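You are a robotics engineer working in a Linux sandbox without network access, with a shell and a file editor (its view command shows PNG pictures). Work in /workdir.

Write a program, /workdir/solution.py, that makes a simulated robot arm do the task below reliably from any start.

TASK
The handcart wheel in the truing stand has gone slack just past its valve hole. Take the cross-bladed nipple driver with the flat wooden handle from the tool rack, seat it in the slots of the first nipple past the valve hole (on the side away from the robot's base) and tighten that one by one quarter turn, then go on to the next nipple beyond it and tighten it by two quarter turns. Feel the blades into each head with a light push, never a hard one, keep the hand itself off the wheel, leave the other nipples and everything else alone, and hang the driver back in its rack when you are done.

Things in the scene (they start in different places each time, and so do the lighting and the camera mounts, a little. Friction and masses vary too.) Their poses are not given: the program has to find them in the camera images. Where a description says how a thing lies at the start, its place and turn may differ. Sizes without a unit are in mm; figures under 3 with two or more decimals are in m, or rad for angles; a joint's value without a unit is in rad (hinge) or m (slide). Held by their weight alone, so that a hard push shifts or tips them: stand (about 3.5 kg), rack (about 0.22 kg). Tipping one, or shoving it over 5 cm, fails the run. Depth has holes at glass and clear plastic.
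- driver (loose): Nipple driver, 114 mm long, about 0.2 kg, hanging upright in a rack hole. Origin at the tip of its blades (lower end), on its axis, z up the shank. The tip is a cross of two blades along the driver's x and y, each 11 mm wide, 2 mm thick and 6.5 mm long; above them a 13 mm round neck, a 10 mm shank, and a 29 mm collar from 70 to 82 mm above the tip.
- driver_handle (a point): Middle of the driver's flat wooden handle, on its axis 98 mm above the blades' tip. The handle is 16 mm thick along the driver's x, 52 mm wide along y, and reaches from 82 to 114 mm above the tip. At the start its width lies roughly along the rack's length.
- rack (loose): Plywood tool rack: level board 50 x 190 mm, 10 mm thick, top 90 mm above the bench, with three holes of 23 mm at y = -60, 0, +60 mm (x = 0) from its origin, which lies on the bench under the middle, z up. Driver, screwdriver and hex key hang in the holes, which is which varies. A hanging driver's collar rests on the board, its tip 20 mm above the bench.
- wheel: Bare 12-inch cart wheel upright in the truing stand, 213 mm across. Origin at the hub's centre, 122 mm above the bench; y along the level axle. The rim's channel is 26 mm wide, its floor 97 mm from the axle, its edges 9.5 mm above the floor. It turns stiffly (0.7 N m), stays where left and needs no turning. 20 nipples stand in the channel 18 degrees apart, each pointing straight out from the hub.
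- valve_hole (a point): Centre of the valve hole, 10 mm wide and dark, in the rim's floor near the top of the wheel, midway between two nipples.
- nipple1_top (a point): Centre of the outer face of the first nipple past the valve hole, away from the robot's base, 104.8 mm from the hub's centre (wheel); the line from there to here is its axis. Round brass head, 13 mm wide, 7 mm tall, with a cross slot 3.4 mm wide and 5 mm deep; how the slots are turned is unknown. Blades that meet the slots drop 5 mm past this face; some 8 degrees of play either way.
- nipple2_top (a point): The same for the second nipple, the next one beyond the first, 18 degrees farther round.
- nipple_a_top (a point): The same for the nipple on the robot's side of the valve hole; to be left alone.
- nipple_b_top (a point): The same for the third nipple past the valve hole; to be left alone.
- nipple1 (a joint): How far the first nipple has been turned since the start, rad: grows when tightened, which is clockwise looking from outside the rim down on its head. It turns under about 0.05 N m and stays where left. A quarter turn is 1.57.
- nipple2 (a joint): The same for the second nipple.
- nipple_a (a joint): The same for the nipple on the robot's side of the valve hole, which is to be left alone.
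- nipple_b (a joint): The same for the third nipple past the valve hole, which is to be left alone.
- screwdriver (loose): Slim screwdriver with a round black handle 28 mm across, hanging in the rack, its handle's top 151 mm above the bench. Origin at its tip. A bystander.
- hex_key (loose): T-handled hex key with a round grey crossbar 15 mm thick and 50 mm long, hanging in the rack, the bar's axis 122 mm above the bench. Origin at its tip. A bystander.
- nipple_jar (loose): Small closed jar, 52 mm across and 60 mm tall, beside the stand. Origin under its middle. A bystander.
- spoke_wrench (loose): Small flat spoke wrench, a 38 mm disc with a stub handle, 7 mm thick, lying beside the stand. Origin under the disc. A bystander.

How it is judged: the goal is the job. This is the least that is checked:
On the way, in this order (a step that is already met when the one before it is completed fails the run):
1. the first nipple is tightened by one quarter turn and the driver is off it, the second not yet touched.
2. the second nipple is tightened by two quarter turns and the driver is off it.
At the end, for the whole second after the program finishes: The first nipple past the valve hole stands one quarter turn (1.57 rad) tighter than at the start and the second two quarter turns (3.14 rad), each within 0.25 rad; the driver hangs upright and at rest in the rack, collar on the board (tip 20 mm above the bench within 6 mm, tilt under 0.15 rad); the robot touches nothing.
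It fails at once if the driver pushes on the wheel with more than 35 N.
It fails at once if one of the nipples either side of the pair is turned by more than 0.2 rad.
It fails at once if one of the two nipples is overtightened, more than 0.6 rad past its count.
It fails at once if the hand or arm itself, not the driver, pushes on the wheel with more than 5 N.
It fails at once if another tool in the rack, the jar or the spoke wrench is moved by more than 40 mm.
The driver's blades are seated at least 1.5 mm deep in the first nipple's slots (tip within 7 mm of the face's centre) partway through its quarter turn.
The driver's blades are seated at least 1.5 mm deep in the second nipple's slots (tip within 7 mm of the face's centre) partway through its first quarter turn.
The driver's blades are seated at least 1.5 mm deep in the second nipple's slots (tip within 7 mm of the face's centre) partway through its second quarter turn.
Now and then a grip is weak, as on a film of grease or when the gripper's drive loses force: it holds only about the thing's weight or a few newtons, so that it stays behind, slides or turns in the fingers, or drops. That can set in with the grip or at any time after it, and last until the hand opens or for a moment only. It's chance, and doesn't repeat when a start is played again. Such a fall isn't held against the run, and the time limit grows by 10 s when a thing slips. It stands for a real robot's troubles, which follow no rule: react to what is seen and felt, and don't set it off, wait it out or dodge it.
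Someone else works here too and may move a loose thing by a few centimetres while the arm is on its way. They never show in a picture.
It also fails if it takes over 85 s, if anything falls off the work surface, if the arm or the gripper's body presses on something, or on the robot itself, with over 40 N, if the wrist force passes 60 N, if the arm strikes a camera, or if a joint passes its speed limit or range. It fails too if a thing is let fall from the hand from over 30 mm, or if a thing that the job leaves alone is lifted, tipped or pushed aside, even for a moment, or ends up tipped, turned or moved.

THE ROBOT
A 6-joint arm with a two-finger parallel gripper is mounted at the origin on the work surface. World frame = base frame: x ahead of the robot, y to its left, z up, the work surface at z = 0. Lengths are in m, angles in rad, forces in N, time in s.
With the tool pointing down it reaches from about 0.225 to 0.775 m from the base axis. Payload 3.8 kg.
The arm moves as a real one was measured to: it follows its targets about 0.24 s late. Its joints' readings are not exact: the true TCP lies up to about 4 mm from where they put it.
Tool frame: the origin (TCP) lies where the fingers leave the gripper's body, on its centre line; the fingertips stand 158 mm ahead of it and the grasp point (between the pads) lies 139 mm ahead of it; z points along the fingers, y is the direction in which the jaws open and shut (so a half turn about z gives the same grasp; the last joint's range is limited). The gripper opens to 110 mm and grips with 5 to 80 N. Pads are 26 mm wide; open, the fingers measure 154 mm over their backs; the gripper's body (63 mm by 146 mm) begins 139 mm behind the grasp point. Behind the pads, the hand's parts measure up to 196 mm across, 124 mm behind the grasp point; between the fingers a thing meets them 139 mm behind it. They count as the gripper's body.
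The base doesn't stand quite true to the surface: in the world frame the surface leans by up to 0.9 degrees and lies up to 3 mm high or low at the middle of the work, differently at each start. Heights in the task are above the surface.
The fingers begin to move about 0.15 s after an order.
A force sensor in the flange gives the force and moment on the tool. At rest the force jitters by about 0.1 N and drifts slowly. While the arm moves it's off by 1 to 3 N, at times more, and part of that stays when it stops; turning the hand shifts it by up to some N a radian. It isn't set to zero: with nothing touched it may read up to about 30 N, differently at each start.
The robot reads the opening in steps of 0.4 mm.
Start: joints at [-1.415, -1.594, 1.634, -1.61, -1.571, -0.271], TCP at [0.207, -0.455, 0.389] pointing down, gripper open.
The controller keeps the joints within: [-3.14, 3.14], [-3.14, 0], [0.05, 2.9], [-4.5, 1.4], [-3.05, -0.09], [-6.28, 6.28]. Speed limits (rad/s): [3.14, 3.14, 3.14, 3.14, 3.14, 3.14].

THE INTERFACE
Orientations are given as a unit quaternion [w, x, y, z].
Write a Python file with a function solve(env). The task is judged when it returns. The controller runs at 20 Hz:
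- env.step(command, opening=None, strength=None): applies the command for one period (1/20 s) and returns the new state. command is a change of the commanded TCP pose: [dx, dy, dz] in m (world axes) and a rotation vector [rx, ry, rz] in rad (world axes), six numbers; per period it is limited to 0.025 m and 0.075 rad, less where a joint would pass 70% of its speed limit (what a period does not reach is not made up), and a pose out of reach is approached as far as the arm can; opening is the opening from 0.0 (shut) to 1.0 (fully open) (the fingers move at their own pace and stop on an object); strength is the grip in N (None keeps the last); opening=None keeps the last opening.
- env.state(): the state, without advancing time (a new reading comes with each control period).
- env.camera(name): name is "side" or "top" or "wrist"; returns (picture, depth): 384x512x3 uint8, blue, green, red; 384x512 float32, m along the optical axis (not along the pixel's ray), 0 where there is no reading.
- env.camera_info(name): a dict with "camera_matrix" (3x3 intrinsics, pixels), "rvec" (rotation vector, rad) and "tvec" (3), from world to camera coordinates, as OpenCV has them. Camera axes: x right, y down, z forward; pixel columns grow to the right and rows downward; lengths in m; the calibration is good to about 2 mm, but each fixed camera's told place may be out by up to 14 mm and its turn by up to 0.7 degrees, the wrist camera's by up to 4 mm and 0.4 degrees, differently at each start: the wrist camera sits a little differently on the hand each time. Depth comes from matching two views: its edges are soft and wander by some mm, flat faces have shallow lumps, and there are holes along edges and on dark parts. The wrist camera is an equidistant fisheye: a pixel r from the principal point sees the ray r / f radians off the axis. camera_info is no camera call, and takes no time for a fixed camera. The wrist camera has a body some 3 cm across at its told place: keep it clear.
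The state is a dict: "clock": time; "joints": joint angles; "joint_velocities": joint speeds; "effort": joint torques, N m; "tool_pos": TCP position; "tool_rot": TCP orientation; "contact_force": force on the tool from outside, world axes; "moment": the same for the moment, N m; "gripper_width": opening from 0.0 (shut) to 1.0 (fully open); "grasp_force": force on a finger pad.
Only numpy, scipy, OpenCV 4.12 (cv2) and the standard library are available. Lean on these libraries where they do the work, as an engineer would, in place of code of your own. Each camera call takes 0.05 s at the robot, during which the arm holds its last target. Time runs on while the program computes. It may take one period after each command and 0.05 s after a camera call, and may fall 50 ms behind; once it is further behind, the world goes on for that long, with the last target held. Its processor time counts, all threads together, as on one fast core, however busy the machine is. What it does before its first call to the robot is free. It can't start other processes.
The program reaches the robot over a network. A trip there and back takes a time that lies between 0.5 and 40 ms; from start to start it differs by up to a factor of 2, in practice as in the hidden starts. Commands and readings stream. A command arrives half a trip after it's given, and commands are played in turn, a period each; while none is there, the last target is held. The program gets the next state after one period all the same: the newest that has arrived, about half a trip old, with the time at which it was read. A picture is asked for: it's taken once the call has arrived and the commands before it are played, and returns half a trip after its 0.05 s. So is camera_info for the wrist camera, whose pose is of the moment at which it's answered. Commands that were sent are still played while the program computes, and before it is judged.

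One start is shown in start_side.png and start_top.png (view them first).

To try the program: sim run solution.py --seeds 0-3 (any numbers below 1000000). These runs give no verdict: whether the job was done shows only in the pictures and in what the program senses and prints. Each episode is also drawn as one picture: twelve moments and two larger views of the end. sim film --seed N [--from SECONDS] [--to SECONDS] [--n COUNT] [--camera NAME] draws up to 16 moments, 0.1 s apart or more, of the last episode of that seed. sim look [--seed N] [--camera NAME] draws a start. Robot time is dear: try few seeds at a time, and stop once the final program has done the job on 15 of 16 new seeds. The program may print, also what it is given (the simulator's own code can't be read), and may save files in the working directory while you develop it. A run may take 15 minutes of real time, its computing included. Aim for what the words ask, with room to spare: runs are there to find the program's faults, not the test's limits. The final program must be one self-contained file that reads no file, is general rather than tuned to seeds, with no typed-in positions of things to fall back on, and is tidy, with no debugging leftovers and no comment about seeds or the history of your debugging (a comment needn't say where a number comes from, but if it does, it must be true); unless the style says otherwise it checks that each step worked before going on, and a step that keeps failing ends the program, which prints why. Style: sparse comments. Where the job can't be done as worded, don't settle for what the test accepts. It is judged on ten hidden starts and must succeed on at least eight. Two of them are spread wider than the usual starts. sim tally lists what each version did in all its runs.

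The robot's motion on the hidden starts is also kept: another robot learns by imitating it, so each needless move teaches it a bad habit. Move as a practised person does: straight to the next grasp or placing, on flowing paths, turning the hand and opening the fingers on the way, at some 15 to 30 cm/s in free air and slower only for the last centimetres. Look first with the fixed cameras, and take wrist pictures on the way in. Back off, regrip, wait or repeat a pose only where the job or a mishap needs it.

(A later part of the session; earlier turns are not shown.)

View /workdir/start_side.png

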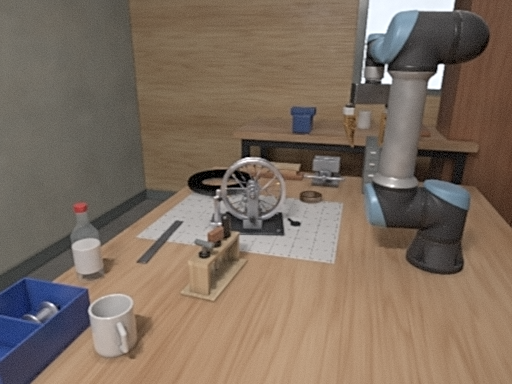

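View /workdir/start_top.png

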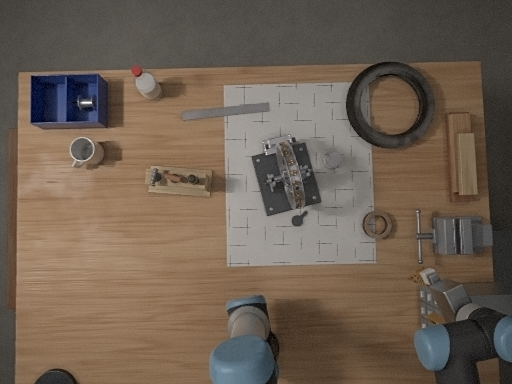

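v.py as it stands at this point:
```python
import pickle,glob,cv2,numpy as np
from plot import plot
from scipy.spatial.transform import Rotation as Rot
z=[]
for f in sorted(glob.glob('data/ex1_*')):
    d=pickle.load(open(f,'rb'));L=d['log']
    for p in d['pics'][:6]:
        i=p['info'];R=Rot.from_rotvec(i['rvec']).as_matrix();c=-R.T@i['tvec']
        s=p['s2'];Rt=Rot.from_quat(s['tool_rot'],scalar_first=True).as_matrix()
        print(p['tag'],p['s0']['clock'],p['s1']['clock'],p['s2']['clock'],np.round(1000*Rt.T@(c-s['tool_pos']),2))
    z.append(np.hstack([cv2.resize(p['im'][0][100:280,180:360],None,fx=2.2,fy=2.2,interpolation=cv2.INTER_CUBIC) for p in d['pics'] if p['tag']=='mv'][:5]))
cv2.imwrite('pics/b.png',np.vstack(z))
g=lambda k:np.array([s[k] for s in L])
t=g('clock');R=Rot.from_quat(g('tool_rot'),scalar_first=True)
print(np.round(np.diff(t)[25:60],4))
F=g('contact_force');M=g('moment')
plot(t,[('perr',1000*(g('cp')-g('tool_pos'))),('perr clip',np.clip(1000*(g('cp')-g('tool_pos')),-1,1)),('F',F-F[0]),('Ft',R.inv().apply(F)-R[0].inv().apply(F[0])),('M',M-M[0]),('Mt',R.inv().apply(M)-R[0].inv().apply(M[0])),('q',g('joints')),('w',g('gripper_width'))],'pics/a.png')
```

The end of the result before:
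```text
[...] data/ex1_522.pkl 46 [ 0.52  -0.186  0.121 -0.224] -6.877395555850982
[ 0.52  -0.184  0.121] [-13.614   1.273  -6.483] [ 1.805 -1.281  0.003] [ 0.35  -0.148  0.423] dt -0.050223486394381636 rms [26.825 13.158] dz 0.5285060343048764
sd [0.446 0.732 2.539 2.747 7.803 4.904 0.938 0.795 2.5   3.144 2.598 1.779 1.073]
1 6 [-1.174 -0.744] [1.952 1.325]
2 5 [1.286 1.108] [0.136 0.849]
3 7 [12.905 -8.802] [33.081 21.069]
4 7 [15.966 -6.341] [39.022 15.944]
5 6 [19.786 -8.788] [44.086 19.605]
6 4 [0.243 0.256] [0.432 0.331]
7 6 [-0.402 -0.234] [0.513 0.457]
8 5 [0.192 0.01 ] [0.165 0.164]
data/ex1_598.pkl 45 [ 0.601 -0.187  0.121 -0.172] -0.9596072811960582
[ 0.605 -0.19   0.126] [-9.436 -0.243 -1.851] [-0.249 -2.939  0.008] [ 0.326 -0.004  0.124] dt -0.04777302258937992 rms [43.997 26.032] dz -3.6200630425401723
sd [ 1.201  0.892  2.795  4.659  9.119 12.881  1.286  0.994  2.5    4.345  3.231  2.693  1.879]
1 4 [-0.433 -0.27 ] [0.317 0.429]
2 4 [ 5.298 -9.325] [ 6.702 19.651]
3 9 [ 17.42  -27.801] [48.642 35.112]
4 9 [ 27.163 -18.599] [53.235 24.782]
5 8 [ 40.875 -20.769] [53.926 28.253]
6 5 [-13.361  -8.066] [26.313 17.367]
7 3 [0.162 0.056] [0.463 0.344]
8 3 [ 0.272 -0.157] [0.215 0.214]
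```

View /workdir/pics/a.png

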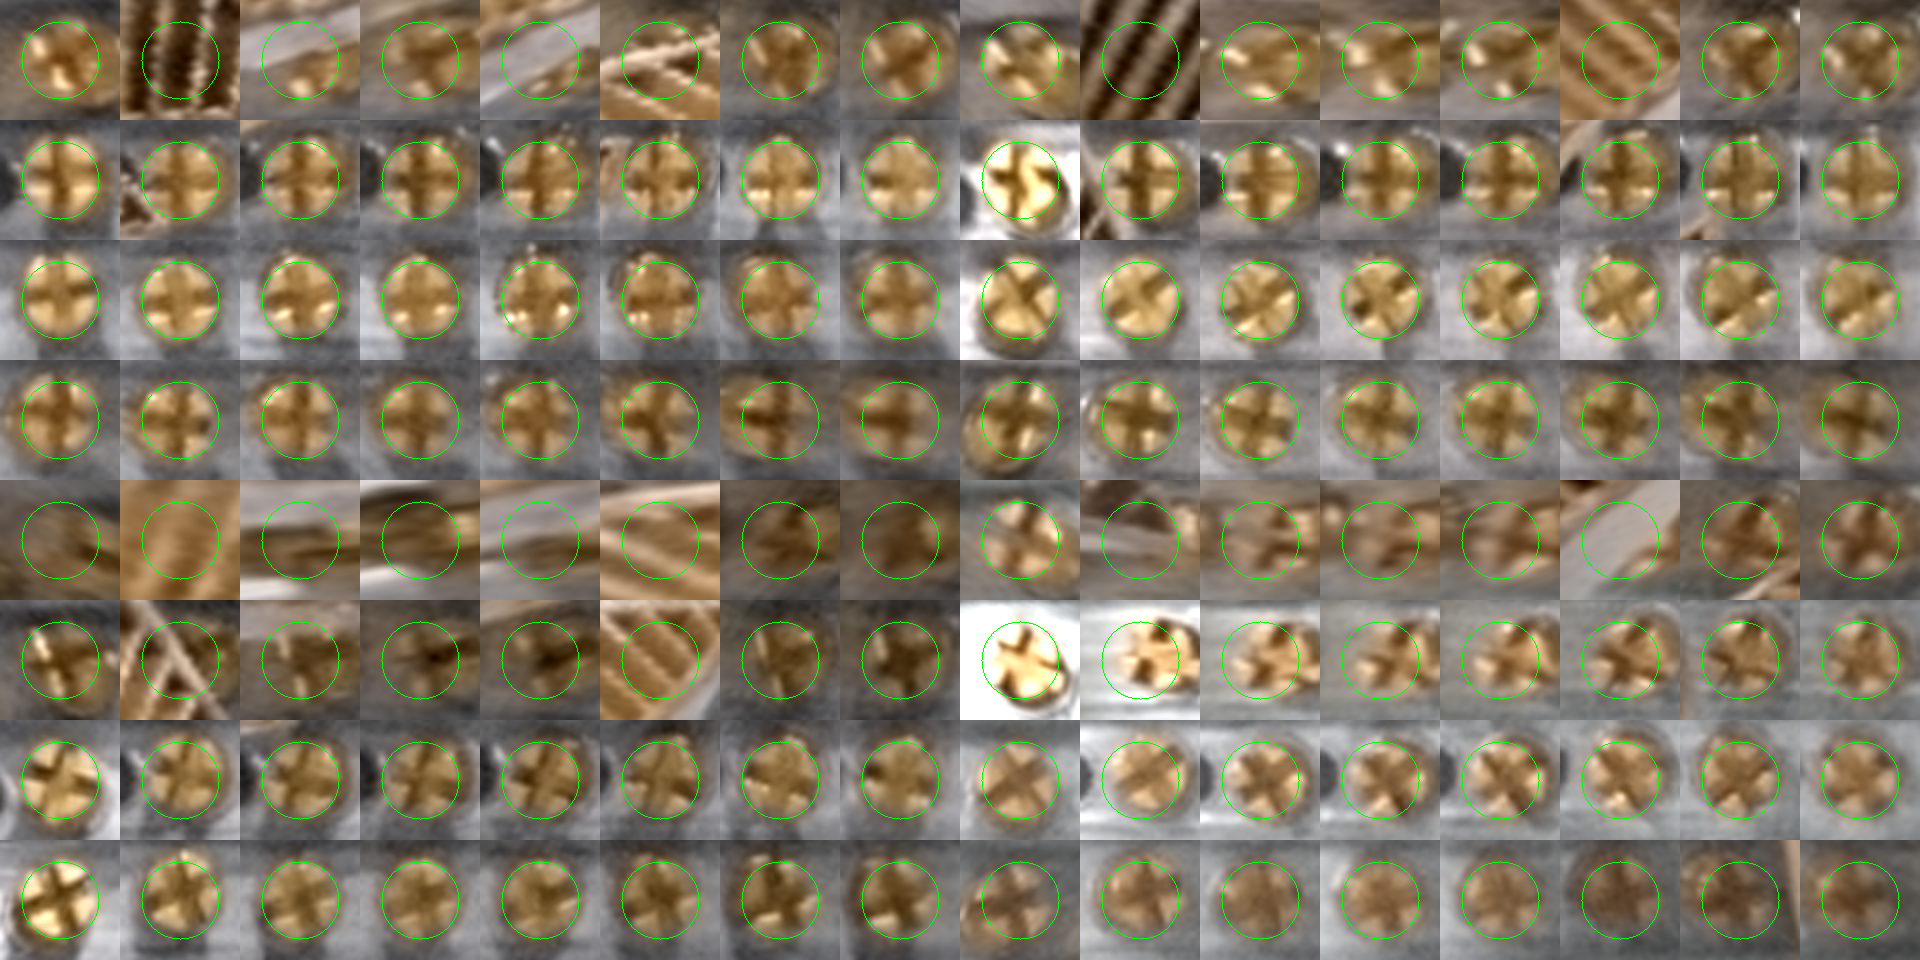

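```bash
cd /workdir; cat > r1.py <<'E'
import pickle,glob,cv2,numpy as np,time
from scipy.spatial.transform import Rotation as Rot
np.set_printoptions(precision=3,suppress=True,linewidth=160)
rows=[]
for f in sorted(glob.glob('data/ex1_*')):
    d=pickle.load(open(f,'rb'));print(f);row=[]
    for p in d['pics']:
        if p['tag']=='mv':continue
        i=p['info'];K=i['camera_matrix'];R=Rot.from_rotvec(i['rvec']).as_matrix();im,z=p['im']
        v,u=np.indices(z.shape);a=(np.dstack([u,v])-K[:2,2])/K[0,0];r=np.linalg.norm(a,axis=-1,keepdims=True)+1e-12
        ray=np.concatenate([a/r*np.tan(r),np.ones_like(r)],-1)
        P=(ray*z[...,None]-i['tvec'])@R
        o=[]
        for rmax in(0.45,0.8):
            Q=P[(z>0)&(np.abs(P[...,2])<0.02)&(r[...,0]<rmax)][::5];c0=p['s2']['tool_pos'][:2]
            A=np.c_[Q[:,:2]-c0,np.ones(len(Q))];k=np.ones(len(Q),bool)
            for tol in (0.01,0.005,0.003,0.002):
                c=np.linalg.lstsq(A[k],Q[k,2],rcond=None)[0];k=np.abs(A@c-Q[:,2])<tol
            o+=[np.degrees(c[:2]),round(c[2]*1000,2),round((A@c-Q[:,2])[k].std()*1000,2)]
        H=P[...,2]-(P[...,:2]-c0)@c[:2]-c[2]
        print(p['tag'],*o)
        if p['tag']=='r2':
            s=np.s_[90:320,200:350];f32=cv2.GaussianBlur(im.astype('f4'),(0,0),.7)
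            red=(f32[...,2]-f32[...,1])/(f32[...,2]+f32[...,1]+20)
            red2=(f32[...,2]-2*f32[...,1]+f32[...,0])/(f32.sum(2)+30)
            cm=lambda x,lo,hi:cv2.applyColorMap(np.clip((x-lo)/(hi-lo)*255,0,255).astype('u1'),cv2.COLORMAP_TURBO)
            row=[im[s],cm(H,.07,.16)[s]*(z[s]>0)[...,None],cm(red,0,.25)[s],cm(red2,-.08,.12)[s]]
            print('heights',np.median(H[(H>.085)&(H<.095)]),np.median(H[(H>.125)&(H<.14)&(red>.13)]))
    rows.append(cv2.resize(np.hstack(row),None,fx=1.7,fy=1.7))
cv2.imwrite('pics/a.png',np.vstack([np.hstack(rows[:2]),np.hstack(rows[2:])]))
E
python3 r1.py
```

View /workdir/pics/a.png

```text
data/ex1_458.pkl
start [-0.018  0.502] -3.44 0.84 [-0.055  0.487] -3.4 0.86
w1 [0.135 0.342] -0.46 0.89 [0.134 0.311] -0.61 0.88
w2 [0.382 0.416] -0.43 0.88 [0.377 0.363] -0.56 0.88
w3 [0.398 0.417] -0.12 0.92 [0.377 0.35 ] -0.23 0.92
r1 [0.408 0.344] 5.14 0.87 [0.411 0.386] 5.13 0.87
r2 [0.407 0.379] 4.71 0.79 [0.418 0.38 ] 4.73 0.8
heights 0.08958281460941837 0.1325347472825598
data/ex1_478.pkl
start [0.215 0.655] 0.05 0.83 [0.196 0.675] 0.08 0.84
w1 [-0.045  0.648] 3.28 0.88 [-0.056  0.68 ] 3.08 0.88
w2 [-0.215  0.179] 3.38 0.88 [-0.216  0.156] 3.16 0.89
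w3 [-0.225  0.172] 3.22 0.92 [-0.226  0.148] 3.03 0.93
r1 [-0.078  0.024] 6.04 0.88 [-0.117  0.098] 6.03 0.87
r2 [-0.053  0.018] 6.22 0.82 [-0.121  0.088] 6.19 0.81
heights 0.09016068641077718 0.1335408976262355
data/ex1_522.pkl
start [0.951 0.402] -6.92 0.85 [0.934 0.41 ] -6.85 0.85
w1 [0.748 0.303] -0.6 0.88 [0.755 0.312] -0.83 0.89
w2 [ 0.745 -0.058] -0.6 0.88 [ 0.764 -0.073] -0.76 0.88
w3 [ 0.755 -0.059] -0.71 0.93 [ 0.767 -0.083] -0.89 0.92
r1 [ 0.757 -0.124] 1.73 0.86 [ 0.775 -0.046] 1.74 0.87
r2 [ 0.773 -0.108] 1.84 0.8 [ 0.775 -0.045] 1.85 0.82
heights 0.09002336218327343 0.1334619003114355
data/ex1_598.pkl
start [-0.673  0.04 ] 3.33 0.84 [-0.713  0.065] 3.36 0.84
w1 [-0.821 -0.086] -1.36 0.87 [-0.799 -0.075] -1.58 0.9
w2 [-0.728 -0.376] -1.46 0.88 [-0.7   -0.377] -1.58 0.89
w3 [-0.732 -0.366] -1.84 0.92 [-0.699 -0.387] -1.99 0.93
r1 [-0.627 -0.394] -0.95 0.86 [-0.625 -0.357] -0.96 0.87
r2 [-0.622 -0.419] -0.47 0.8 [-0.626 -0.352] -0.5 0.81
heights 0.0905494650295716 0.13421380724775167
```

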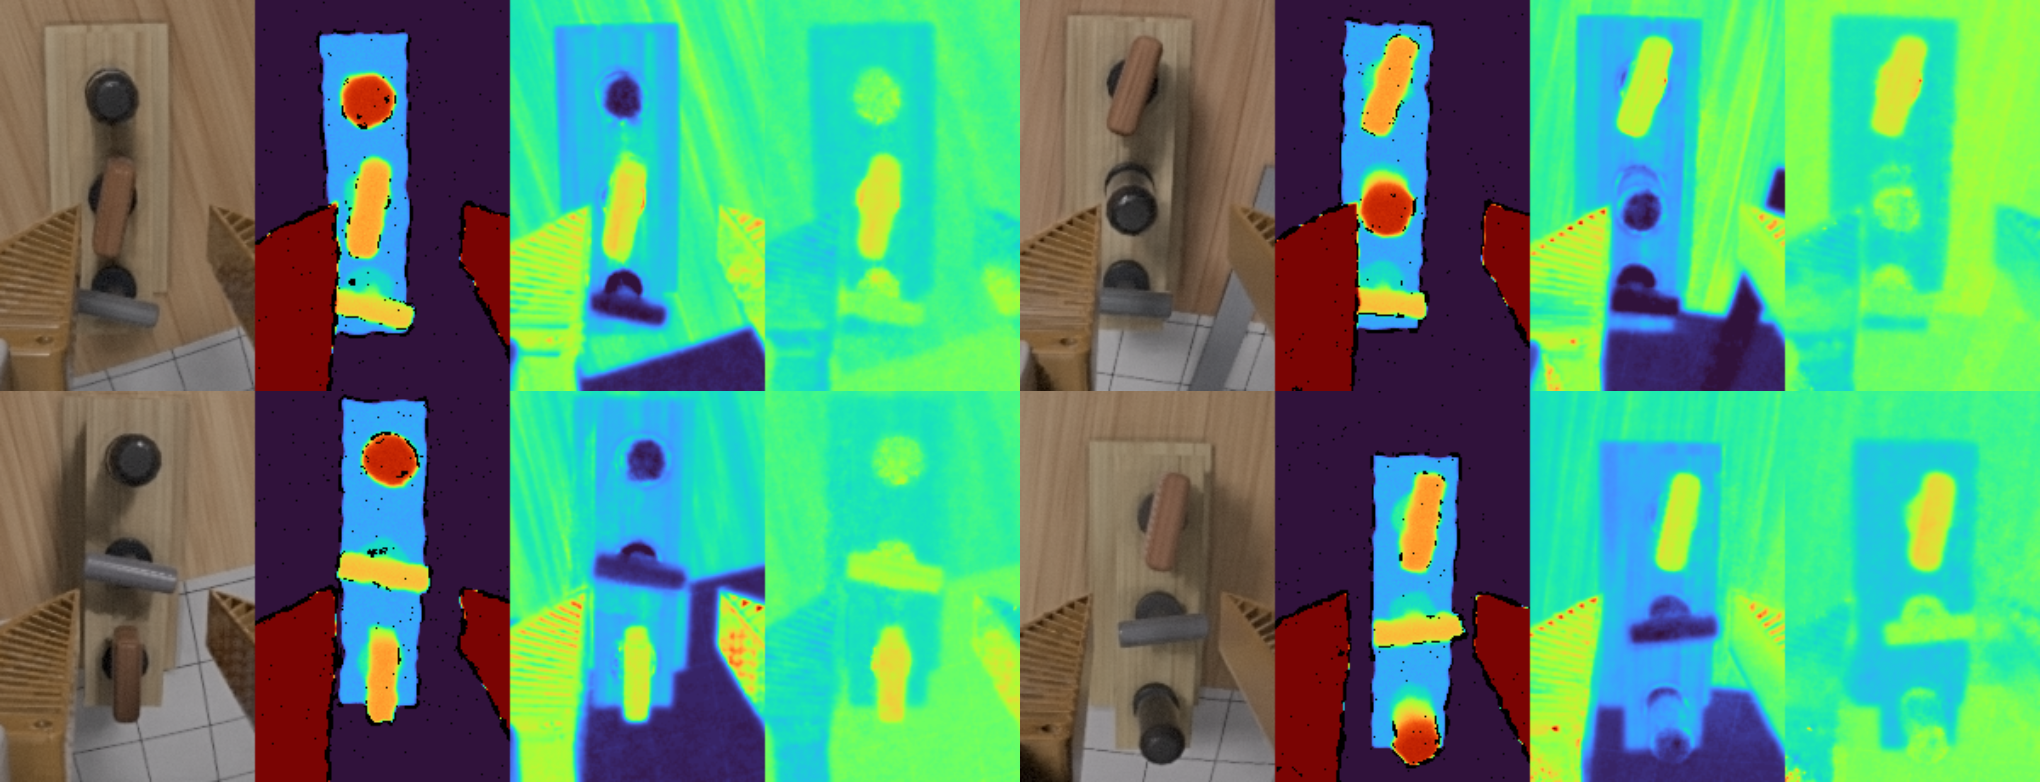

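```bash
cd /workdir; cat > base.py <<'E'
"""Tighten two spoke nipples with the cross-bladed driver and hang the driver back in its rack."""
from collections import defaultdict, deque

import cv2
import numpy as np
from scipy.interpolate import CubicHermiteSpline, PchipInterpolator
from scipy.optimize import least_squares
from scipy.spatial.transform import Rotation as Rot

cv2.setNumThreads(1)

DT = 0.05
UP = np.array([0.0, 0.0, 1.0])
FLIP = Rot.from_euler("x", np.pi)
QUARTER = np.pi / 2

FINGERTIP, STROKE = 0.158, 0.110
HANDLE_BOTTOM, HANDLE_TOP, HANDLE_WIDTH, HANDLE_THICK = 0.082, 0.114, 0.052, 0.016
HANG_HEIGHT, BOARD_HEIGHT, BOARD_SIZE = 0.020, 0.090, (0.050, 0.190)
HUB_HEIGHT, FLOOR_R, FACE_R, PITCH = 0.122, 0.097, 0.1048, np.radians(18)
HEAD_R, HEAD_TALL, SLOT_DEPTH, PLAY = 0.0065, 0.007, 0.005, np.radians(7)


class Failure(Exception):
    """A step that cannot be completed."""


def wrap(angle, period):
    return (angle + period / 2) % period - period / 2


def unit(v):
    return v / np.linalg.norm(v, axis=-1, keepdims=True)


def heading(angle):
    return np.array([np.cos(angle), np.sin(angle), 0.0])


def lean_of(axis):
    """The x and y of the rotation vector that tips the vertical onto axis."""
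    side = np.cross(UP, axis)
    size = np.linalg.norm(side)
    return side[:2] * np.arctan2(size, axis[2]) / max(size, 1e-12)


def pose(point, axis, yaw):
    """A pose as six numbers: position, lean of the upward axis, and yaw about that axis."""
    return np.r_[point, lean_of(axis), yaw]


def rotation(x):
    return Rot.from_rotvec([x[3], x[4], 0]) * Rot.from_rotvec([0, 0, x[5]]) * FLIP


def hand_of(state):
    return state["tool_pos"], Rot.from_quat(state["tool_rot"], scalar_first=True)


def fit_plane(points, tolerances):
    """Coefficients of z = a x + b y + c through the bulk of the points."""
    design = np.c_[points[:, :2], np.ones(len(points))]
    keep = np.ones(len(points), bool)
    for tolerance in tolerances:
        plane = np.linalg.lstsq(design[keep], points[keep, 2], rcond=None)[0]
        keep = np.abs(design @ plane - points[:, 2]) < tolerance
    return plane


def normal_of(plane):
    return unit(np.array([-plane[0], -plane[1], 1.0]))


def height_over(plane, points):
    return points[..., 2] - points[..., 0] * plane[0] - points[..., 1] * plane[1] - plane[2]


def blobs(mask, least):
    """The connected parts of a mask that have at least so many pixels, small gaps bridged."""
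    closed = cv2.morphologyEx(mask.astype(np.uint8), cv2.MORPH_CLOSE, np.ones((3, 3)))
    count, labels, stats, _ = cv2.connectedComponentsWithStats(closed)
    return [(labels == i) & mask for i in range(1, count) if stats[i, cv2.CC_STAT_AREA] >= least]


def footprint(points):
    """Centre, (short, long) size and direction of the long side of the enclosing rectangle."""
    centre, size, angle = cv2.minAreaRect(points[:, :2].astype(np.float32))
    return np.array(centre), np.sort(size), np.radians(angle + 90 * (size[1] > size[0]))


def best_match(points, mask, size, least):
    """(misfit, centre, direction) of the blob whose footprint is nearest to size, or None."""
    prints = [footprint(points[blob]) for blob in blobs(mask, least)]
    return min(((np.abs(s - size).sum(), c, a) for c, s, a in prints), key=lambda m: m[0], default=None)


class Arm:
    """Drives a work frame fixed to the hand: the fingertips, or the tip of the driver held."""

    def __init__(self, env):
        self.env = env
        self.state = env.state()
        self.history = deque([self.state], maxlen=6)
        self.target = hand_of(self.state)
        self.opening = self.strength = None
        self.v = np.zeros(6)
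        self.x = np.zeros(6)
        self.x[5] = self.state["joints"][0] - self.state["joints"][5] + np.pi
        self.set_frame(FINGERTIP * UP)

    def set_frame(self, offset, turn=Rot.identity()):
        self.offset, self.turn = offset, turn
        self.x = self.pose_of(*self.target)

    def pose_of(self, position, rot):
        frame = rot * self.turn
        x = pose(position + rot.apply(self.offset), frame.apply(-UP), 0.0)
        yaw = (Rot.from_rotvec([x[3], x[4], 0]).inv() * frame * FLIP).as_rotvec()[2]
        x[5] = self.x[5] + wrap(yaw - self.x[5], 2 * np.pi)
        return x

    @property
    def actual(self):
        return self.pose_of(*hand_of(self.state))

    def note(self, state):
        if state["clock"] > self.state["clock"]:
            self.history.append(state)
        self.state = state

    def step(self, x=None):
        change = np.zeros(6) if x is None else x - self.x
        change /= max(1, np.linalg.norm(change[:3]) / 0.022, np.linalg.norm(change[3:]) / 0.07)
        self.x, self.v = self.x + change, change / DT
        rot = rotation(self.x) * self.turn.inv()
        position = self.x[:3] - rot.apply(self.offset)
        command = np.r_[position - self.target[0], (rot * self.target[1].inv()).as_rotvec()]
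        self.target = position, rot
        self.note(self.env.step(command, self.opening, self.strength))

    def hold(self, seconds):
        for _ in range(round(seconds / DT)):
            self.step()

    def grip(self, width, strength=None):
        self.opening, self.strength = width / STROKE, strength

    def glide(self, route, speeds, end_velocity=0.0):
        """Flow through the poses that route() lists, following it as it is revised.

        Yields the number of the leg after each period, so that the caller can watch and break off.
        """
        start, start_velocity = self.x, self.v
        legs = np.diff([start, *route()], axis=0)
        spans = np.maximum(np.linalg.norm(legs[:, :3], axis=1) / speeds, np.linalg.norm(legs[:, 3:], axis=1) / 0.9)
        spans = np.maximum(spans, 0.2)
        spans[0] += 0.2 * (np.linalg.norm(start_velocity[:3]) < 0.03)
        times = np.r_[0, np.cumsum(spans)]

        def spline(knots):
            slopes = PchipInterpolator(times, knots)(times, 1)
            slopes[0], slopes[-1] = start_velocity, end_velocity
            return CubicHermiteSpline(times, knots, slopes)

        knots = np.array([start, *route()])
        path, t, lag, clock = spline(knots), 0.0, np.zeros(6), self.state["clock"]
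        while t < times[-1] or np.abs(path(t) - self.x).max() > 2e-4:
            revised = np.array([start, *route()])
            if not np.array_equal(revised, knots):
                old, knots, path = path, revised, spline(revised)
                lag += old(t) - path(t)
            lost = min(self.state["clock"] - clock, DT)
            t, lag, before = min(t + DT + lost, times[-1]), lag * 0.7, t
            self.step(path(t) + lag)
            self.v, clock = path(t, 1), self.state["clock"]
            yield int(np.searchsorted(times[1:-1], t))

    def go(self, poses, speeds, end_velocity=0.0):
        for _ in self.glide(lambda: poses, speeds, end_velocity):
            pass


class Shot:
    """A wrist picture with the hand's pose and velocity at the moment it was taken."""

    def __init__(self, arm):
        self.image, self.depth = arm.env.camera("wrist")
        arm.note(arm.env.state())
        clocks = np.array([s["clock"] for s in arm.history])
        moment = clocks[-1] - DT
        i = np.clip(np.searchsorted(clocks, moment), 1, len(clocks) - 1)
        (p0, r0), (p1, r1) = hand_of(arm.history[i - 1]), hand_of(arm.history[i])
        span, since = clocks[i] - clocks[i - 1], moment - clocks[i - 1]
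        self.velocity, self.spin = (p1 - p0) / span, (r1 * r0.inv()).as_rotvec() / span
        self.position = p0 + self.velocity * since
        self.rot = (Rot.from_rotvec(self.spin * since) * r0).as_matrix()


class Scene:
    """Kalman estimate of the wrist camera's mount, the bench's lean and the wheel's pose."""

    MOUNT_SHIFT, MOUNT_TURN, HUB, SLOPE = slice(0, 3), slice(3, 6), slice(6, 9), slice(9, 11)
    YAW, PHASE = 11, 12

    def __init__(self, arm):
        info = arm.env.camera_info("wrist")
        position, rot = hand_of(arm.state)
        to_camera = Rot.from_rotvec(info["rvec"])
        self.mount = rot.inv().apply(-to_camera.inv().apply(info["tvec"]) - position)
        self.mount_rot = (rot.inv() * to_camera.inv()).as_matrix()
        self.focal, self.centre = info["camera_matrix"][0, 0], info["camera_matrix"][:2, 2]
        off = (np.dstack(np.meshgrid(np.arange(512), np.arange(384))) - self.centre) / self.focal
        angle = np.linalg.norm(off, axis=2, keepdims=True) + 1e-9
        self.rays = np.dstack([off / angle * np.tan(angle), np.ones_like(angle)]).astype(np.float32)
        self.s = np.zeros(13)
        self.cov = np.diag(np.r_[[0.0025] * 3, [0.004] * 3, [0.01] * 3, [0.015] * 2, 0.1, 0.1] ** 2)
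        self.last_seen_from = None
        self.gap_shade = defaultdict(list)
        self.slot_votes = defaultdict(list)

    def camera(self, shot, s=None, late=0.0):
        """The camera's position and axes in the world."""
        s = self.s if s is None else s
        rot = cv2.Rodrigues(shot.spin * late)[0] @ shot.rot
        return (shot.position + shot.velocity * late + rot @ (self.mount + s[self.MOUNT_SHIFT]),
                rot @ self.mount_rot @ cv2.Rodrigues(s[self.MOUNT_TURN])[0])

    def project(self, shot, points, s=None, late=0.0):
        origin, axes = self.camera(shot, s, late)
        local = (points - origin) @ axes
        side = np.linalg.norm(local[..., :2], axis=-1, keepdims=True) + 1e-12
        return self.centre + self.focal * np.arctan2(side, local[..., 2:]) * local[..., :2] / side

    def sample(self, shot, layer, points, shift=0.0):
        """A picture layer's values where a 2-D array of world points is seen."""
        pixels = (self.project(shot, points) + shift).astype(np.float32)
        return cv2.remap(layer, pixels, None, cv2.INTER_LINEAR)

    def cloud(self, shot, stride=1):
        """World points for the pixels, NaN where there is no depth."""
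        origin, axes = self.camera(shot)
        depth = shot.depth[::stride, ::stride]
        local = self.rays[::stride, ::stride] * np.where(depth > 0, depth, np.nan)[..., None]
        return cv2.transform(local, np.c_[axes, origin])

    def bench(self, shot):
        points = self.cloud(shot, 6)
        near = np.linalg.norm(points[..., :2] - shot.position[:2], axis=2) < 0.35
        points = points[near & (np.abs(points[..., 2]) < 0.025)]
        return fit_plane(points, (0.01, 0.005, 0.003, 0.002))

    def nipple_axes(self, index, s=None):
        """Axes of the place index nipples round the rim: along it, along the axle, outward."""
        s = self.s if s is None else s
        lean = cv2.Rodrigues(np.array([s[self.SLOPE][1], -s[self.SLOPE][0], 0.0]))[0]
        turn = cv2.Rodrigues(np.array([0.0, s[self.PHASE] + index * PITCH, 0.0]))[0]
        return lean @ cv2.Rodrigues(s[self.YAW] * UP)[0] @ turn

    def on_wheel(self, index, radius, s=None):
        s = self.s if s is None else s
        return s[self.HUB] + radius * self.nipple_axes(index, s)[:, 2]

    def view_angle(self, shot, index):
        towards = unit(self.camera(shot)[0] - self.on_wheel(index, FACE_R))
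        return np.arccos(towards @ self.nipple_axes(index)[:, 2])

    def disc(self, index, radius, rings, count=32):
        """Rings of points round the axis at a place on the wheel."""
        angles = np.arange(count) * 2 * np.pi / count
        circle = np.c_[np.cos(angles), np.sin(angles)] @ self.nipple_axes(index)[:, :2].T
        return self.on_wheel(index, radius) + np.multiply.outer(rings, circle)

    def in_view(self, shot, index):
        if self.view_angle(shot, index) > np.radians(40):
            return False
        points = self.disc(index, FACE_R, [0.004, 0.009])
        pixels = self.project(shot, points).round().astype(int)
        if (pixels < 20).any() or (pixels > [491, 363]).any():
            return False
        origin, axes = self.camera(shot)
        depth = shot.depth[pixels[..., 1], pixels[..., 0]]
        return not ((depth > 0) & (depth < (points - origin) @ axes[:, 2] - 0.025)).any()

    def acquire(self, shot, brass, plane, guess, yaw):
        """First fix of the wheel: a circle through the rim's depth, then the brass heads' phase."""
        points = self.cloud(shot, 2)
        height = height_over(plane, points)
        rim = points[(np.linalg.norm(points[..., :2] - guess, axis=2) < 0.12) & (height > 0.165) & (height < 0.235)]
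        if len(rim) < 600:
            return False
        rim = rim[::3]

        def hub(w):
            return np.r_[w[:2], plane @ [w[0], w[1], 1] + HUB_HEIGHT]

        def misfit(w):
            along, across, up = Rot.from_rotvec(-w[2] * UP).apply(rim - hub(w)).T
            return np.r_[np.hypot(along, up) - (FLOOR_R + 0.004), across / 3]

        w = least_squares(misfit, np.r_[guess, yaw], loss="soft_l1", f_scale=0.005, xtol=1e-4).x
        self.s[self.HUB], self.s[self.YAW], self.s[self.SLOPE] = hub(w), w[2], plane[:2]
        places = np.arange(-2, 2, 1 / 12)
        line = np.array([self.on_wheel(i, FACE_R - HEAD_TALL / 2) for i in places])
        strip = line + np.multiply.outer([-0.003, 0, 0.003], self.nipple_axes(0)[:, 1])[:, None]
        wave = self.sample(shot, brass, strip).mean(0) @ np.exp(2j * np.pi * places) / len(places)
        self.s[self.PHASE] = np.angle(wave) / (2 * np.pi) * PITCH * (abs(wave) > 0.02)
        return abs(wave) > 0.02

    def head_pixel(self, shot, brass, index):
        """Centroid of a brass head's outline, or None where it isn't seen whole."""
        middle = self.on_wheel(index, FACE_R - HEAD_TALL / 2)
        expected = self.project(shot, middle)
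        scale = self.focal / np.linalg.norm(middle - self.camera(shot)[0])
        grid = np.dstack(np.meshgrid(*[np.arange(-30, 31) * 0.0004] * 2))
        radius = np.linalg.norm(grid, axis=2)
        patch = cv2.remap(brass, (expected + grid * scale).astype(np.float32), None, cv2.INTER_LINEAR)
        head, floor = np.median(patch[radius < 0.005]), np.median(patch[(radius > 0.009) & (radius < 0.012)])
        labels = cv2.connectedComponents((patch > (head + floor) / 2).astype(np.uint8))[1]
        blob = labels == np.bincount(labels[radius < 0.004], minlength=2)[1:].argmax() + 1
        view = self.view_angle(shot, index)
        area = np.pi * HEAD_R ** 2 * np.cos(view) + 2 * HEAD_R * HEAD_TALL * np.sin(view)
        if head - floor < 0.07 or not 0.75 < blob.sum() * 0.0004 ** 2 / area < 1.4 or radius[blob].max() > 0.0119:
            return None
        return expected + grid[blob].mean(0) * scale

    def correct(self, shot, heads, plane):
        """Iterated Kalman update from the heads' pixels and the bench as the camera sees it."""
        origin, axes = self.camera(shot)
        normal = normal_of(plane)
        seen = np.r_[np.ravel(list(heads.values())), (normal @ axes)[:2], height_over(plane, origin) * normal[2]]

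        def predict(s, late=0.0):
            points = np.array([self.on_wheel(i, FACE_R - HEAD_TALL / 2, s) for i in heads]).reshape(-1, 3)
            origin, axes = self.camera(shot, s, late)
            normal = normal_of(s[self.SLOPE])
            return np.r_[self.project(shot, points, s, late).ravel(), (normal @ axes)[:2],
                         (origin - s[self.HUB]) @ normal + HUB_HEIGHT]

        # The joints' errors change as the arm travels, so the world seems to wander a little.
        travel = 0.0 if self.last_seen_from is None else np.linalg.norm(shot.position - self.last_seen_from)
        self.last_seen_from = shot.position
        self.cov[self.HUB, self.HUB] += np.eye(3) * 0.0015 ** 2 * travel
        self.cov[self.SLOPE, self.SLOPE] += np.eye(2) * 0.002 ** 2 * travel
        noise = np.r_[np.repeat([0.2 + 0.6 * self.view_angle(shot, i) ** 2 for i in heads], 2), 0.001, 0.001, 0.0006]
        s = self.s
        for _ in range(2):
            base = predict(s)
            slope = np.array([(predict(s + 1e-5 * e) - base) / 1e-5 for e in np.eye(len(s))]).T
            jitter = predict(s, 0.006) - base
            spread = slope @ self.cov @ slope.T + np.diag(noise ** 2) + np.outer(jitter, jitter)
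            gain = np.linalg.solve(spread, slope @ self.cov).T
            s = self.s + gain @ (seen - base + slope @ (s - self.s))
        self.resid = seen - predict(s)
        self.s, self.cov = s, self.cov - gain @ spread @ gain.T

    def watch_wheel(self, shot, guess=None):
        """Take in one picture of the wheel; returns the number of heads measured."""
        image = cv2.GaussianBlur(shot.image.astype(np.float32), (0, 0), 0.7)
        blue, green, red = cv2.split(image)
        brass = (red - blue) / (red + green + blue + 30)
        plane = self.bench(shot)
        if self.last_seen_from is None and not self.acquire(shot, brass, plane, *guess):
            return 0
        heads = {i: self.head_pixel(shot, brass, i) for i in range(-4, 5) if self.in_view(shot, i)}
        heads = {i: pixel for i, pixel in heads.items() if pixel is not None}
        if len(heads) < (3 if self.last_seen_from is None else 1):
            return 0
        self.correct(shot, heads, plane)

        shade = np.log(cv2.cvtColor(shot.image, cv2.COLOR_BGR2GRAY).astype(np.float32) + 10)
        shift = np.mean([p - self.project(shot, self.on_wheel(i, FACE_R - HEAD_TALL / 2)) for i, p in heads.items()], 0)
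        for i in heads:
            ring = self.sample(shot, shade, self.disc(i, FACE_R, [0.003, 0.004, 0.005]), shift).mean(0)
            self.slot_votes[i].append(-ring @ np.exp(4j * np.arange(32) * np.pi / 16) / 32)
        for gap in np.arange(-3.5, 4):
            if self.in_view(shot, gap):
                values = self.sample(shot, shade, self.disc(gap, FLOOR_R, [0.002, 0.003, 0.0075]), shift)
                self.gap_shade[gap].append(values[:2].mean() - np.median(values[2]))
        return len(heads)

    def first_nipple(self):
        """Index of the nipple just past the valve hole, or None while the hole isn't plain."""
        ranked = sorted((np.median(v), gap) for gap, v in self.gap_shade.items() if len(v) >= 2)
        if len(ranked) < 2 or ranked[0][0] > -0.2 or ranked[1][0] - ranked[0][0] < 0.15:
            return None
        return round(ranked[0][1] + 0.5)

    def seat(self, index):
        """Pose of blades that lie on a nipple's face in line with its slots (yaw modulo 90 degrees)."""
        axes = self.nipple_axes(index)
        slot = axes @ heading(np.angle(np.sum(self.slot_votes[index])) / 4)
        x = pose(self.on_wheel(index, FACE_R), axes[:, 2], 0.0)
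        level = Rot.from_rotvec([-x[3], -x[4], 0]).apply(slot)
        x[5] = np.arctan2(level[1], level[0])
        return x
E
cat > v.py <<'E'
import pickle,glob,time,types
from base import *
np.set_printoptions(precision=3,suppress=True,linewidth=180)
for f in sorted(glob.glob('data/ex1_*')):
    d=pickle.load(open(f,'rb'));L=d['log']+[p[k] for p in d['pics'] for k in('s0','s1')]
    L=sorted({s['clock']:s for s in L}.values(),key=lambda s:s['clock'])
    p=d['pics'][0]
    class E: pass
    arm=E();arm.env=E();arm.state=p['s2'];arm.env.camera_info=lambda n:p['info'];sc=Scene(arm)
    w=d['o']['wheel'];print(f)
    for p in d['pics'][1:9]:
        arm.env.camera=lambda n:p['im'];arm.env.state=lambda:p['s1'];arm.note=lambda s:0;arm.history=[s for s in L if s['clock']<=p['s1']['clock']][-6:]
        t=time.time();n=sc.watch_wheel(Shot(arm),(w[1],wrap(w[2],np.pi)))
        print(p['tag'],n,'%.0fms'%((time.time()-t)*1e3),sc.s[:3]*1e3,np.degrees(sc.s[3:6]),sc.on_wheel(0,FACE_R)*1e3,sc.resid[:-3] if n else '')
    print({k:np.round(np.median(v),2) for k,v in sc.gap_shade.items()},sc.first_nipple())
    for k,v in sorted(sc.slot_votes.items()): print(k,np.degrees(np.angle(np.sum(v))/4).round(1),np.degrees(np.angle(v/np.sum(v))/4).round(0),np.abs(v))
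E
python3 v.py
```

```text
data/ex1_458.pkl
mv 3 21ms [ 0.052 -0.024 -0.017] [-0.003  0.001  0.001] [ 461.892 -285.905  224.771] [-0.055 -0.381  0.063  0.116 -0.154  0.212]
mv 2 11ms [-1.366  1.177 -0.009] [ 0.043 -0.094  0.065] [ 463.421 -286.269  224.753] [0.339 0.141 0.332 0.281]
mv 3 11ms [-1.594  1.849 -0.01 ] [ 0.051 -0.169  0.079] [ 464.12  -285.385  224.787] [ 0.008 -0.461  0.013 -0.151 -0.05   0.369]
w1 3 10ms [-2.115  1.332 -0.011] [ 0.08  -0.184  0.073] [ 464.475 -286.122  224.793] [-0.031 -0.58   0.178  0.014 -0.182  0.49 ]
mv 3 10ms [-1.997 -0.148 -0.013] [ 0.105 -0.184  0.148] [ 464.374 -287.602  224.733] [ 0.11  -0.281  0.052  0.091 -0.308  0.389]
mv 2 9ms [-1.122 -0.65  -0.011] [ 0.117 -0.212  0.212] [ 463.561 -288.009  224.745] [-0.081  0.022 -0.152 -0.087]
w2 3 10ms [-1.327 -0.465 -0.013] [ 0.124 -0.2    0.187] [ 463.772 -287.844  224.762] [ 0.567 -0.065  0.153  0.121 -0.365 -0.128]
w3 3 10ms [-1.298 -0.501 -0.012] [ 0.13  -0.198  0.191] [ 463.705 -287.96   224.969] [ 0.338 -0.261  0.095  0.033 -0.35   0.128]
{np.float64(-1.5): np.float32(-0.67), np.float64(-0.5): np.float32(0.25), np.float64(0.5): np.float32(0.17), np.float64(1.5): np.float32(0.03)} -1
-2 27.5 [-0.  0.] [0.051 0.061]
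-1 2.4 [ 0. -1. -1.  1.  0.  1.] [0.128 0.117 0.126 0.108 0.085 0.069]
0 7.4 [ 1. -1. -1. -1.  3. -2.  0.  1.] [0.111 0.092 0.096 0.075 0.092 0.089 0.074 0.082]
1 -4.9 [ 1. -2.  2.  1. -2.  1.] [0.098 0.126 0.099 0.068 0.078 0.109]
data/ex1_478.pkl
mv 3 17ms [-0.12   0.042  0.002] [ 0.006 -0.003  0.003] [477.092 -85.52  230.158] [ 0.097  0.044 -0.107 -0.036  0.105  0.019]
mv 2 10ms [-0.551  2.777 -0.011] [ 0.047 -0.065  0.186] [479.133 -84.619 229.789] [ 0.013 -0.071 -0.007 -0.07 ]
mv 2 9ms [-1.8    2.813 -0.027] [ 0.119 -0.017  0.223] [480.302 -86.334 229.453] [0.43  0.107 0.475 0.286]
w1 3 11ms [-2.118  2.643 -0.032] [0.146 0.006 0.226] [480.508 -86.907 229.429] [-0.303 -0.039  0.125  0.031 -0.005  0.001]
mv 3 12ms [-1.094  1.215 -0.039] [0.169 0.059 0.337] [479.479 -88.555 229.343] [-0.186 -0.127  0.142  0.144 -0.245  0.011]
mv 2 10ms [-1.148  1.426 -0.048] [0.213 0.193 0.397] [479.748 -88.949 229.314] [ 0.021  0.024 -0.036  0.05 ]
w2 3 11ms [-0.992  1.518 -0.049] [0.211 0.216 0.414] [479.546 -88.94  229.463] [ 0.    -0.956 -0.172  0.244  0.317  0.014]
w3 4 13ms [-0.983  1.539 -0.05 ] [0.215 0.227 0.419] [479.47  -89.097 229.448] [-0.06  -0.693  0.03   0.232 -0.09   0.113  0.123 -0.217]
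{np.float64(-1.5): np.float32(-0.72), np.float64(-0.5): np.float32(0.15), np.float64(0.5): np.float32(0.19), np.float64(1.5): np.float32(0.08)} -1
-2 35.7 [-0.  0.] [0.068 0.066]
-1 -1.3 [ 2. -3. -0.  1.] [0.158 0.095 0.113 0.068]
0 34.3 [ 1. -0. -3. -1.  1. -0.  1. -2.] [0.081 0.041 0.053 0.099 0.088 0.073 0.1   0.081]
1 -13.1 [ 0. -1. -2. -2.  2.  1.  2.  0.] [0.096 0.098 0.097 0.082 0.08  0.089 0.08  0.079]
data/ex1_522.pkl
mv 3 18ms [0.01  0.001 0.003] [-0.     0.    -0.001] [ 507.571 -182.79   225.348] [ 0.039  0.001 -0.007  0.057  0.016 -0.067]
mv 3 11ms [-0.108  1.575  0.01 ] [ 0.032 -0.053  0.084] [ 509.179 -180.726  225.361] [-0.523 -0.327 -0.556 -0.294 -0.759 -0.48 ]
mv 3 12ms [-0.67   1.398  0.001] [ 0.109 -0.005  0.101] [ 509.662 -181.751  225.123] [0.038 0.018 0.323 0.209 0.002 0.094]
w1 3 11ms [-0.899  1.368  0.001] [ 0.152 -0.012  0.106] [ 510.119 -181.866  225.161] [ 0.087  0.027  0.091  0.077 -0.278 -0.246]
mv 3 10ms [ 0.06  -0.333 -0.004] [0.171 0.037 0.241] [ 509.134 -183.734  225.067] [-0.052 -0.197  0.048  0.244 -0.425  0.002]
mv 3 10ms [ 1.572  0.186 -0.012] [0.242 0.116 0.301] [ 507.939 -183.673  225.006] [ 0.184 -0.051 -0.284  0.125 -0.452 -0.556]
w2 3 10ms [ 1.315  0.087 -0.012] [0.231 0.133 0.308] [ 508.191 -183.802  225.054] [-0.177 -0.157  0.187  0.15  -0.195  0.155]
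w3 3 11ms [ 1.322  0.081 -0.012] [0.232 0.135 0.307] [ 508.068 -183.827  225.115] [-0.547 -0.417  0.198  0.061 -0.073  0.203]
{np.float64(-0.5): np.float32(-0.67), np.float64(0.5): np.float32(0.18), np.float64(1.5): np.float32(0.18), np.float64(2.5): np.float32(0.03), np.float64(-1.5): np.float32(0.06)} 0
-1 19.7 [ 0. -0. -0.] [0.095 0.081 0.076]
0 -17.4 [-1.  0. -1.  1. -0.  0.  1.  0.] [0.123 0.099 0.096 0.105 0.101 0.072 0.086 0.089]
1 22.8 [-2. -1.  1.  0.  0.  1.  0.  1.] [0.147 0.095 0.077 0.06  0.072 0.073 0.115 0.103]
2 -25.2 [-0.  0.  1. -1.  1.] [0.101 0.079 0.065 0.062 0.05 ]
data/ex1_598.pkl
mv 3 15ms [0.128 0.026 0.003] [-0.006 -0.001 -0.003] [ 601.018 -184.653  224.927] [ 0.1    0.049 -0.131  0.025  0.121 -0.169]
mv 3 10ms [-0.44   0.975  0.016] [ 0.037 -0.049  0.068] [ 602.487 -184.114  225.186] [-0.127 -0.052 -0.261 -0.142 -0.361 -0.4  ]
mv 4 11ms [-1.77   0.324  0.014] [ 0.117 -0.027  0.088] [ 603.177 -186.395  225.227] [0.3   0.727 0.51  0.41  0.316 0.271 0.357 0.125]
w1 4 11ms [-2.501 -0.263  0.015] [ 0.173 -0.029  0.089] [ 603.728 -187.52   225.31 ] [-0.098  0.485  0.138  0.107  0.012 -0.106 -0.05  -0.249]
mv 4 12ms [-1.409 -2.589  0.014] [ 0.202 -0.016  0.236] [ 602.61  -189.87   225.265] [-0.213  0.457 -0.039  0.127  0.01   0.006  0.035 -0.017]
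mv 2 10ms [-0.868 -2.597  0.011] [0.249 0.047 0.29 ] [ 602.277 -190.196  225.217] [-0.069  0.095  0.032 -0.252]
w2 2 9ms [-0.909 -2.759  0.009] [0.23  0.056 0.311] [ 602.24  -190.411  225.229] [-0.186  0.081  0.213 -0.11 ]
w3 3 10ms [-0.917 -2.756  0.009] [0.23  0.06  0.314] [ 602.154 -190.48   225.078] [-0.067  0.01  -0.042  0.036  0.131 -0.049]
{np.float64(-1.5): np.float32(0.07), np.float64(-0.5): np.float32(-0.75), np.float64(0.5): np.float32(0.12), np.float64(1.5): np.float32(0.05)} 0
-1 -22.2 [ 1. -0. -1.  1. -0. -1.] [0.086 0.102 0.069 0.084 0.076 0.051]
0 33.7 [ 1. -0. -1. -1.  1. -2. -0.  2.] [0.081 0.062 0.096 0.11  0.109 0.085 0.09  0.083]
1 15.2 [-0.  0.  1.  0. -2.  2.  0. -3.] [0.086 0.082 0.044 0.052 0.041 0.056 0.073 0.057]
2 24.4 [ 1. -1.  1.] [0.041 0.043 0.035]
```

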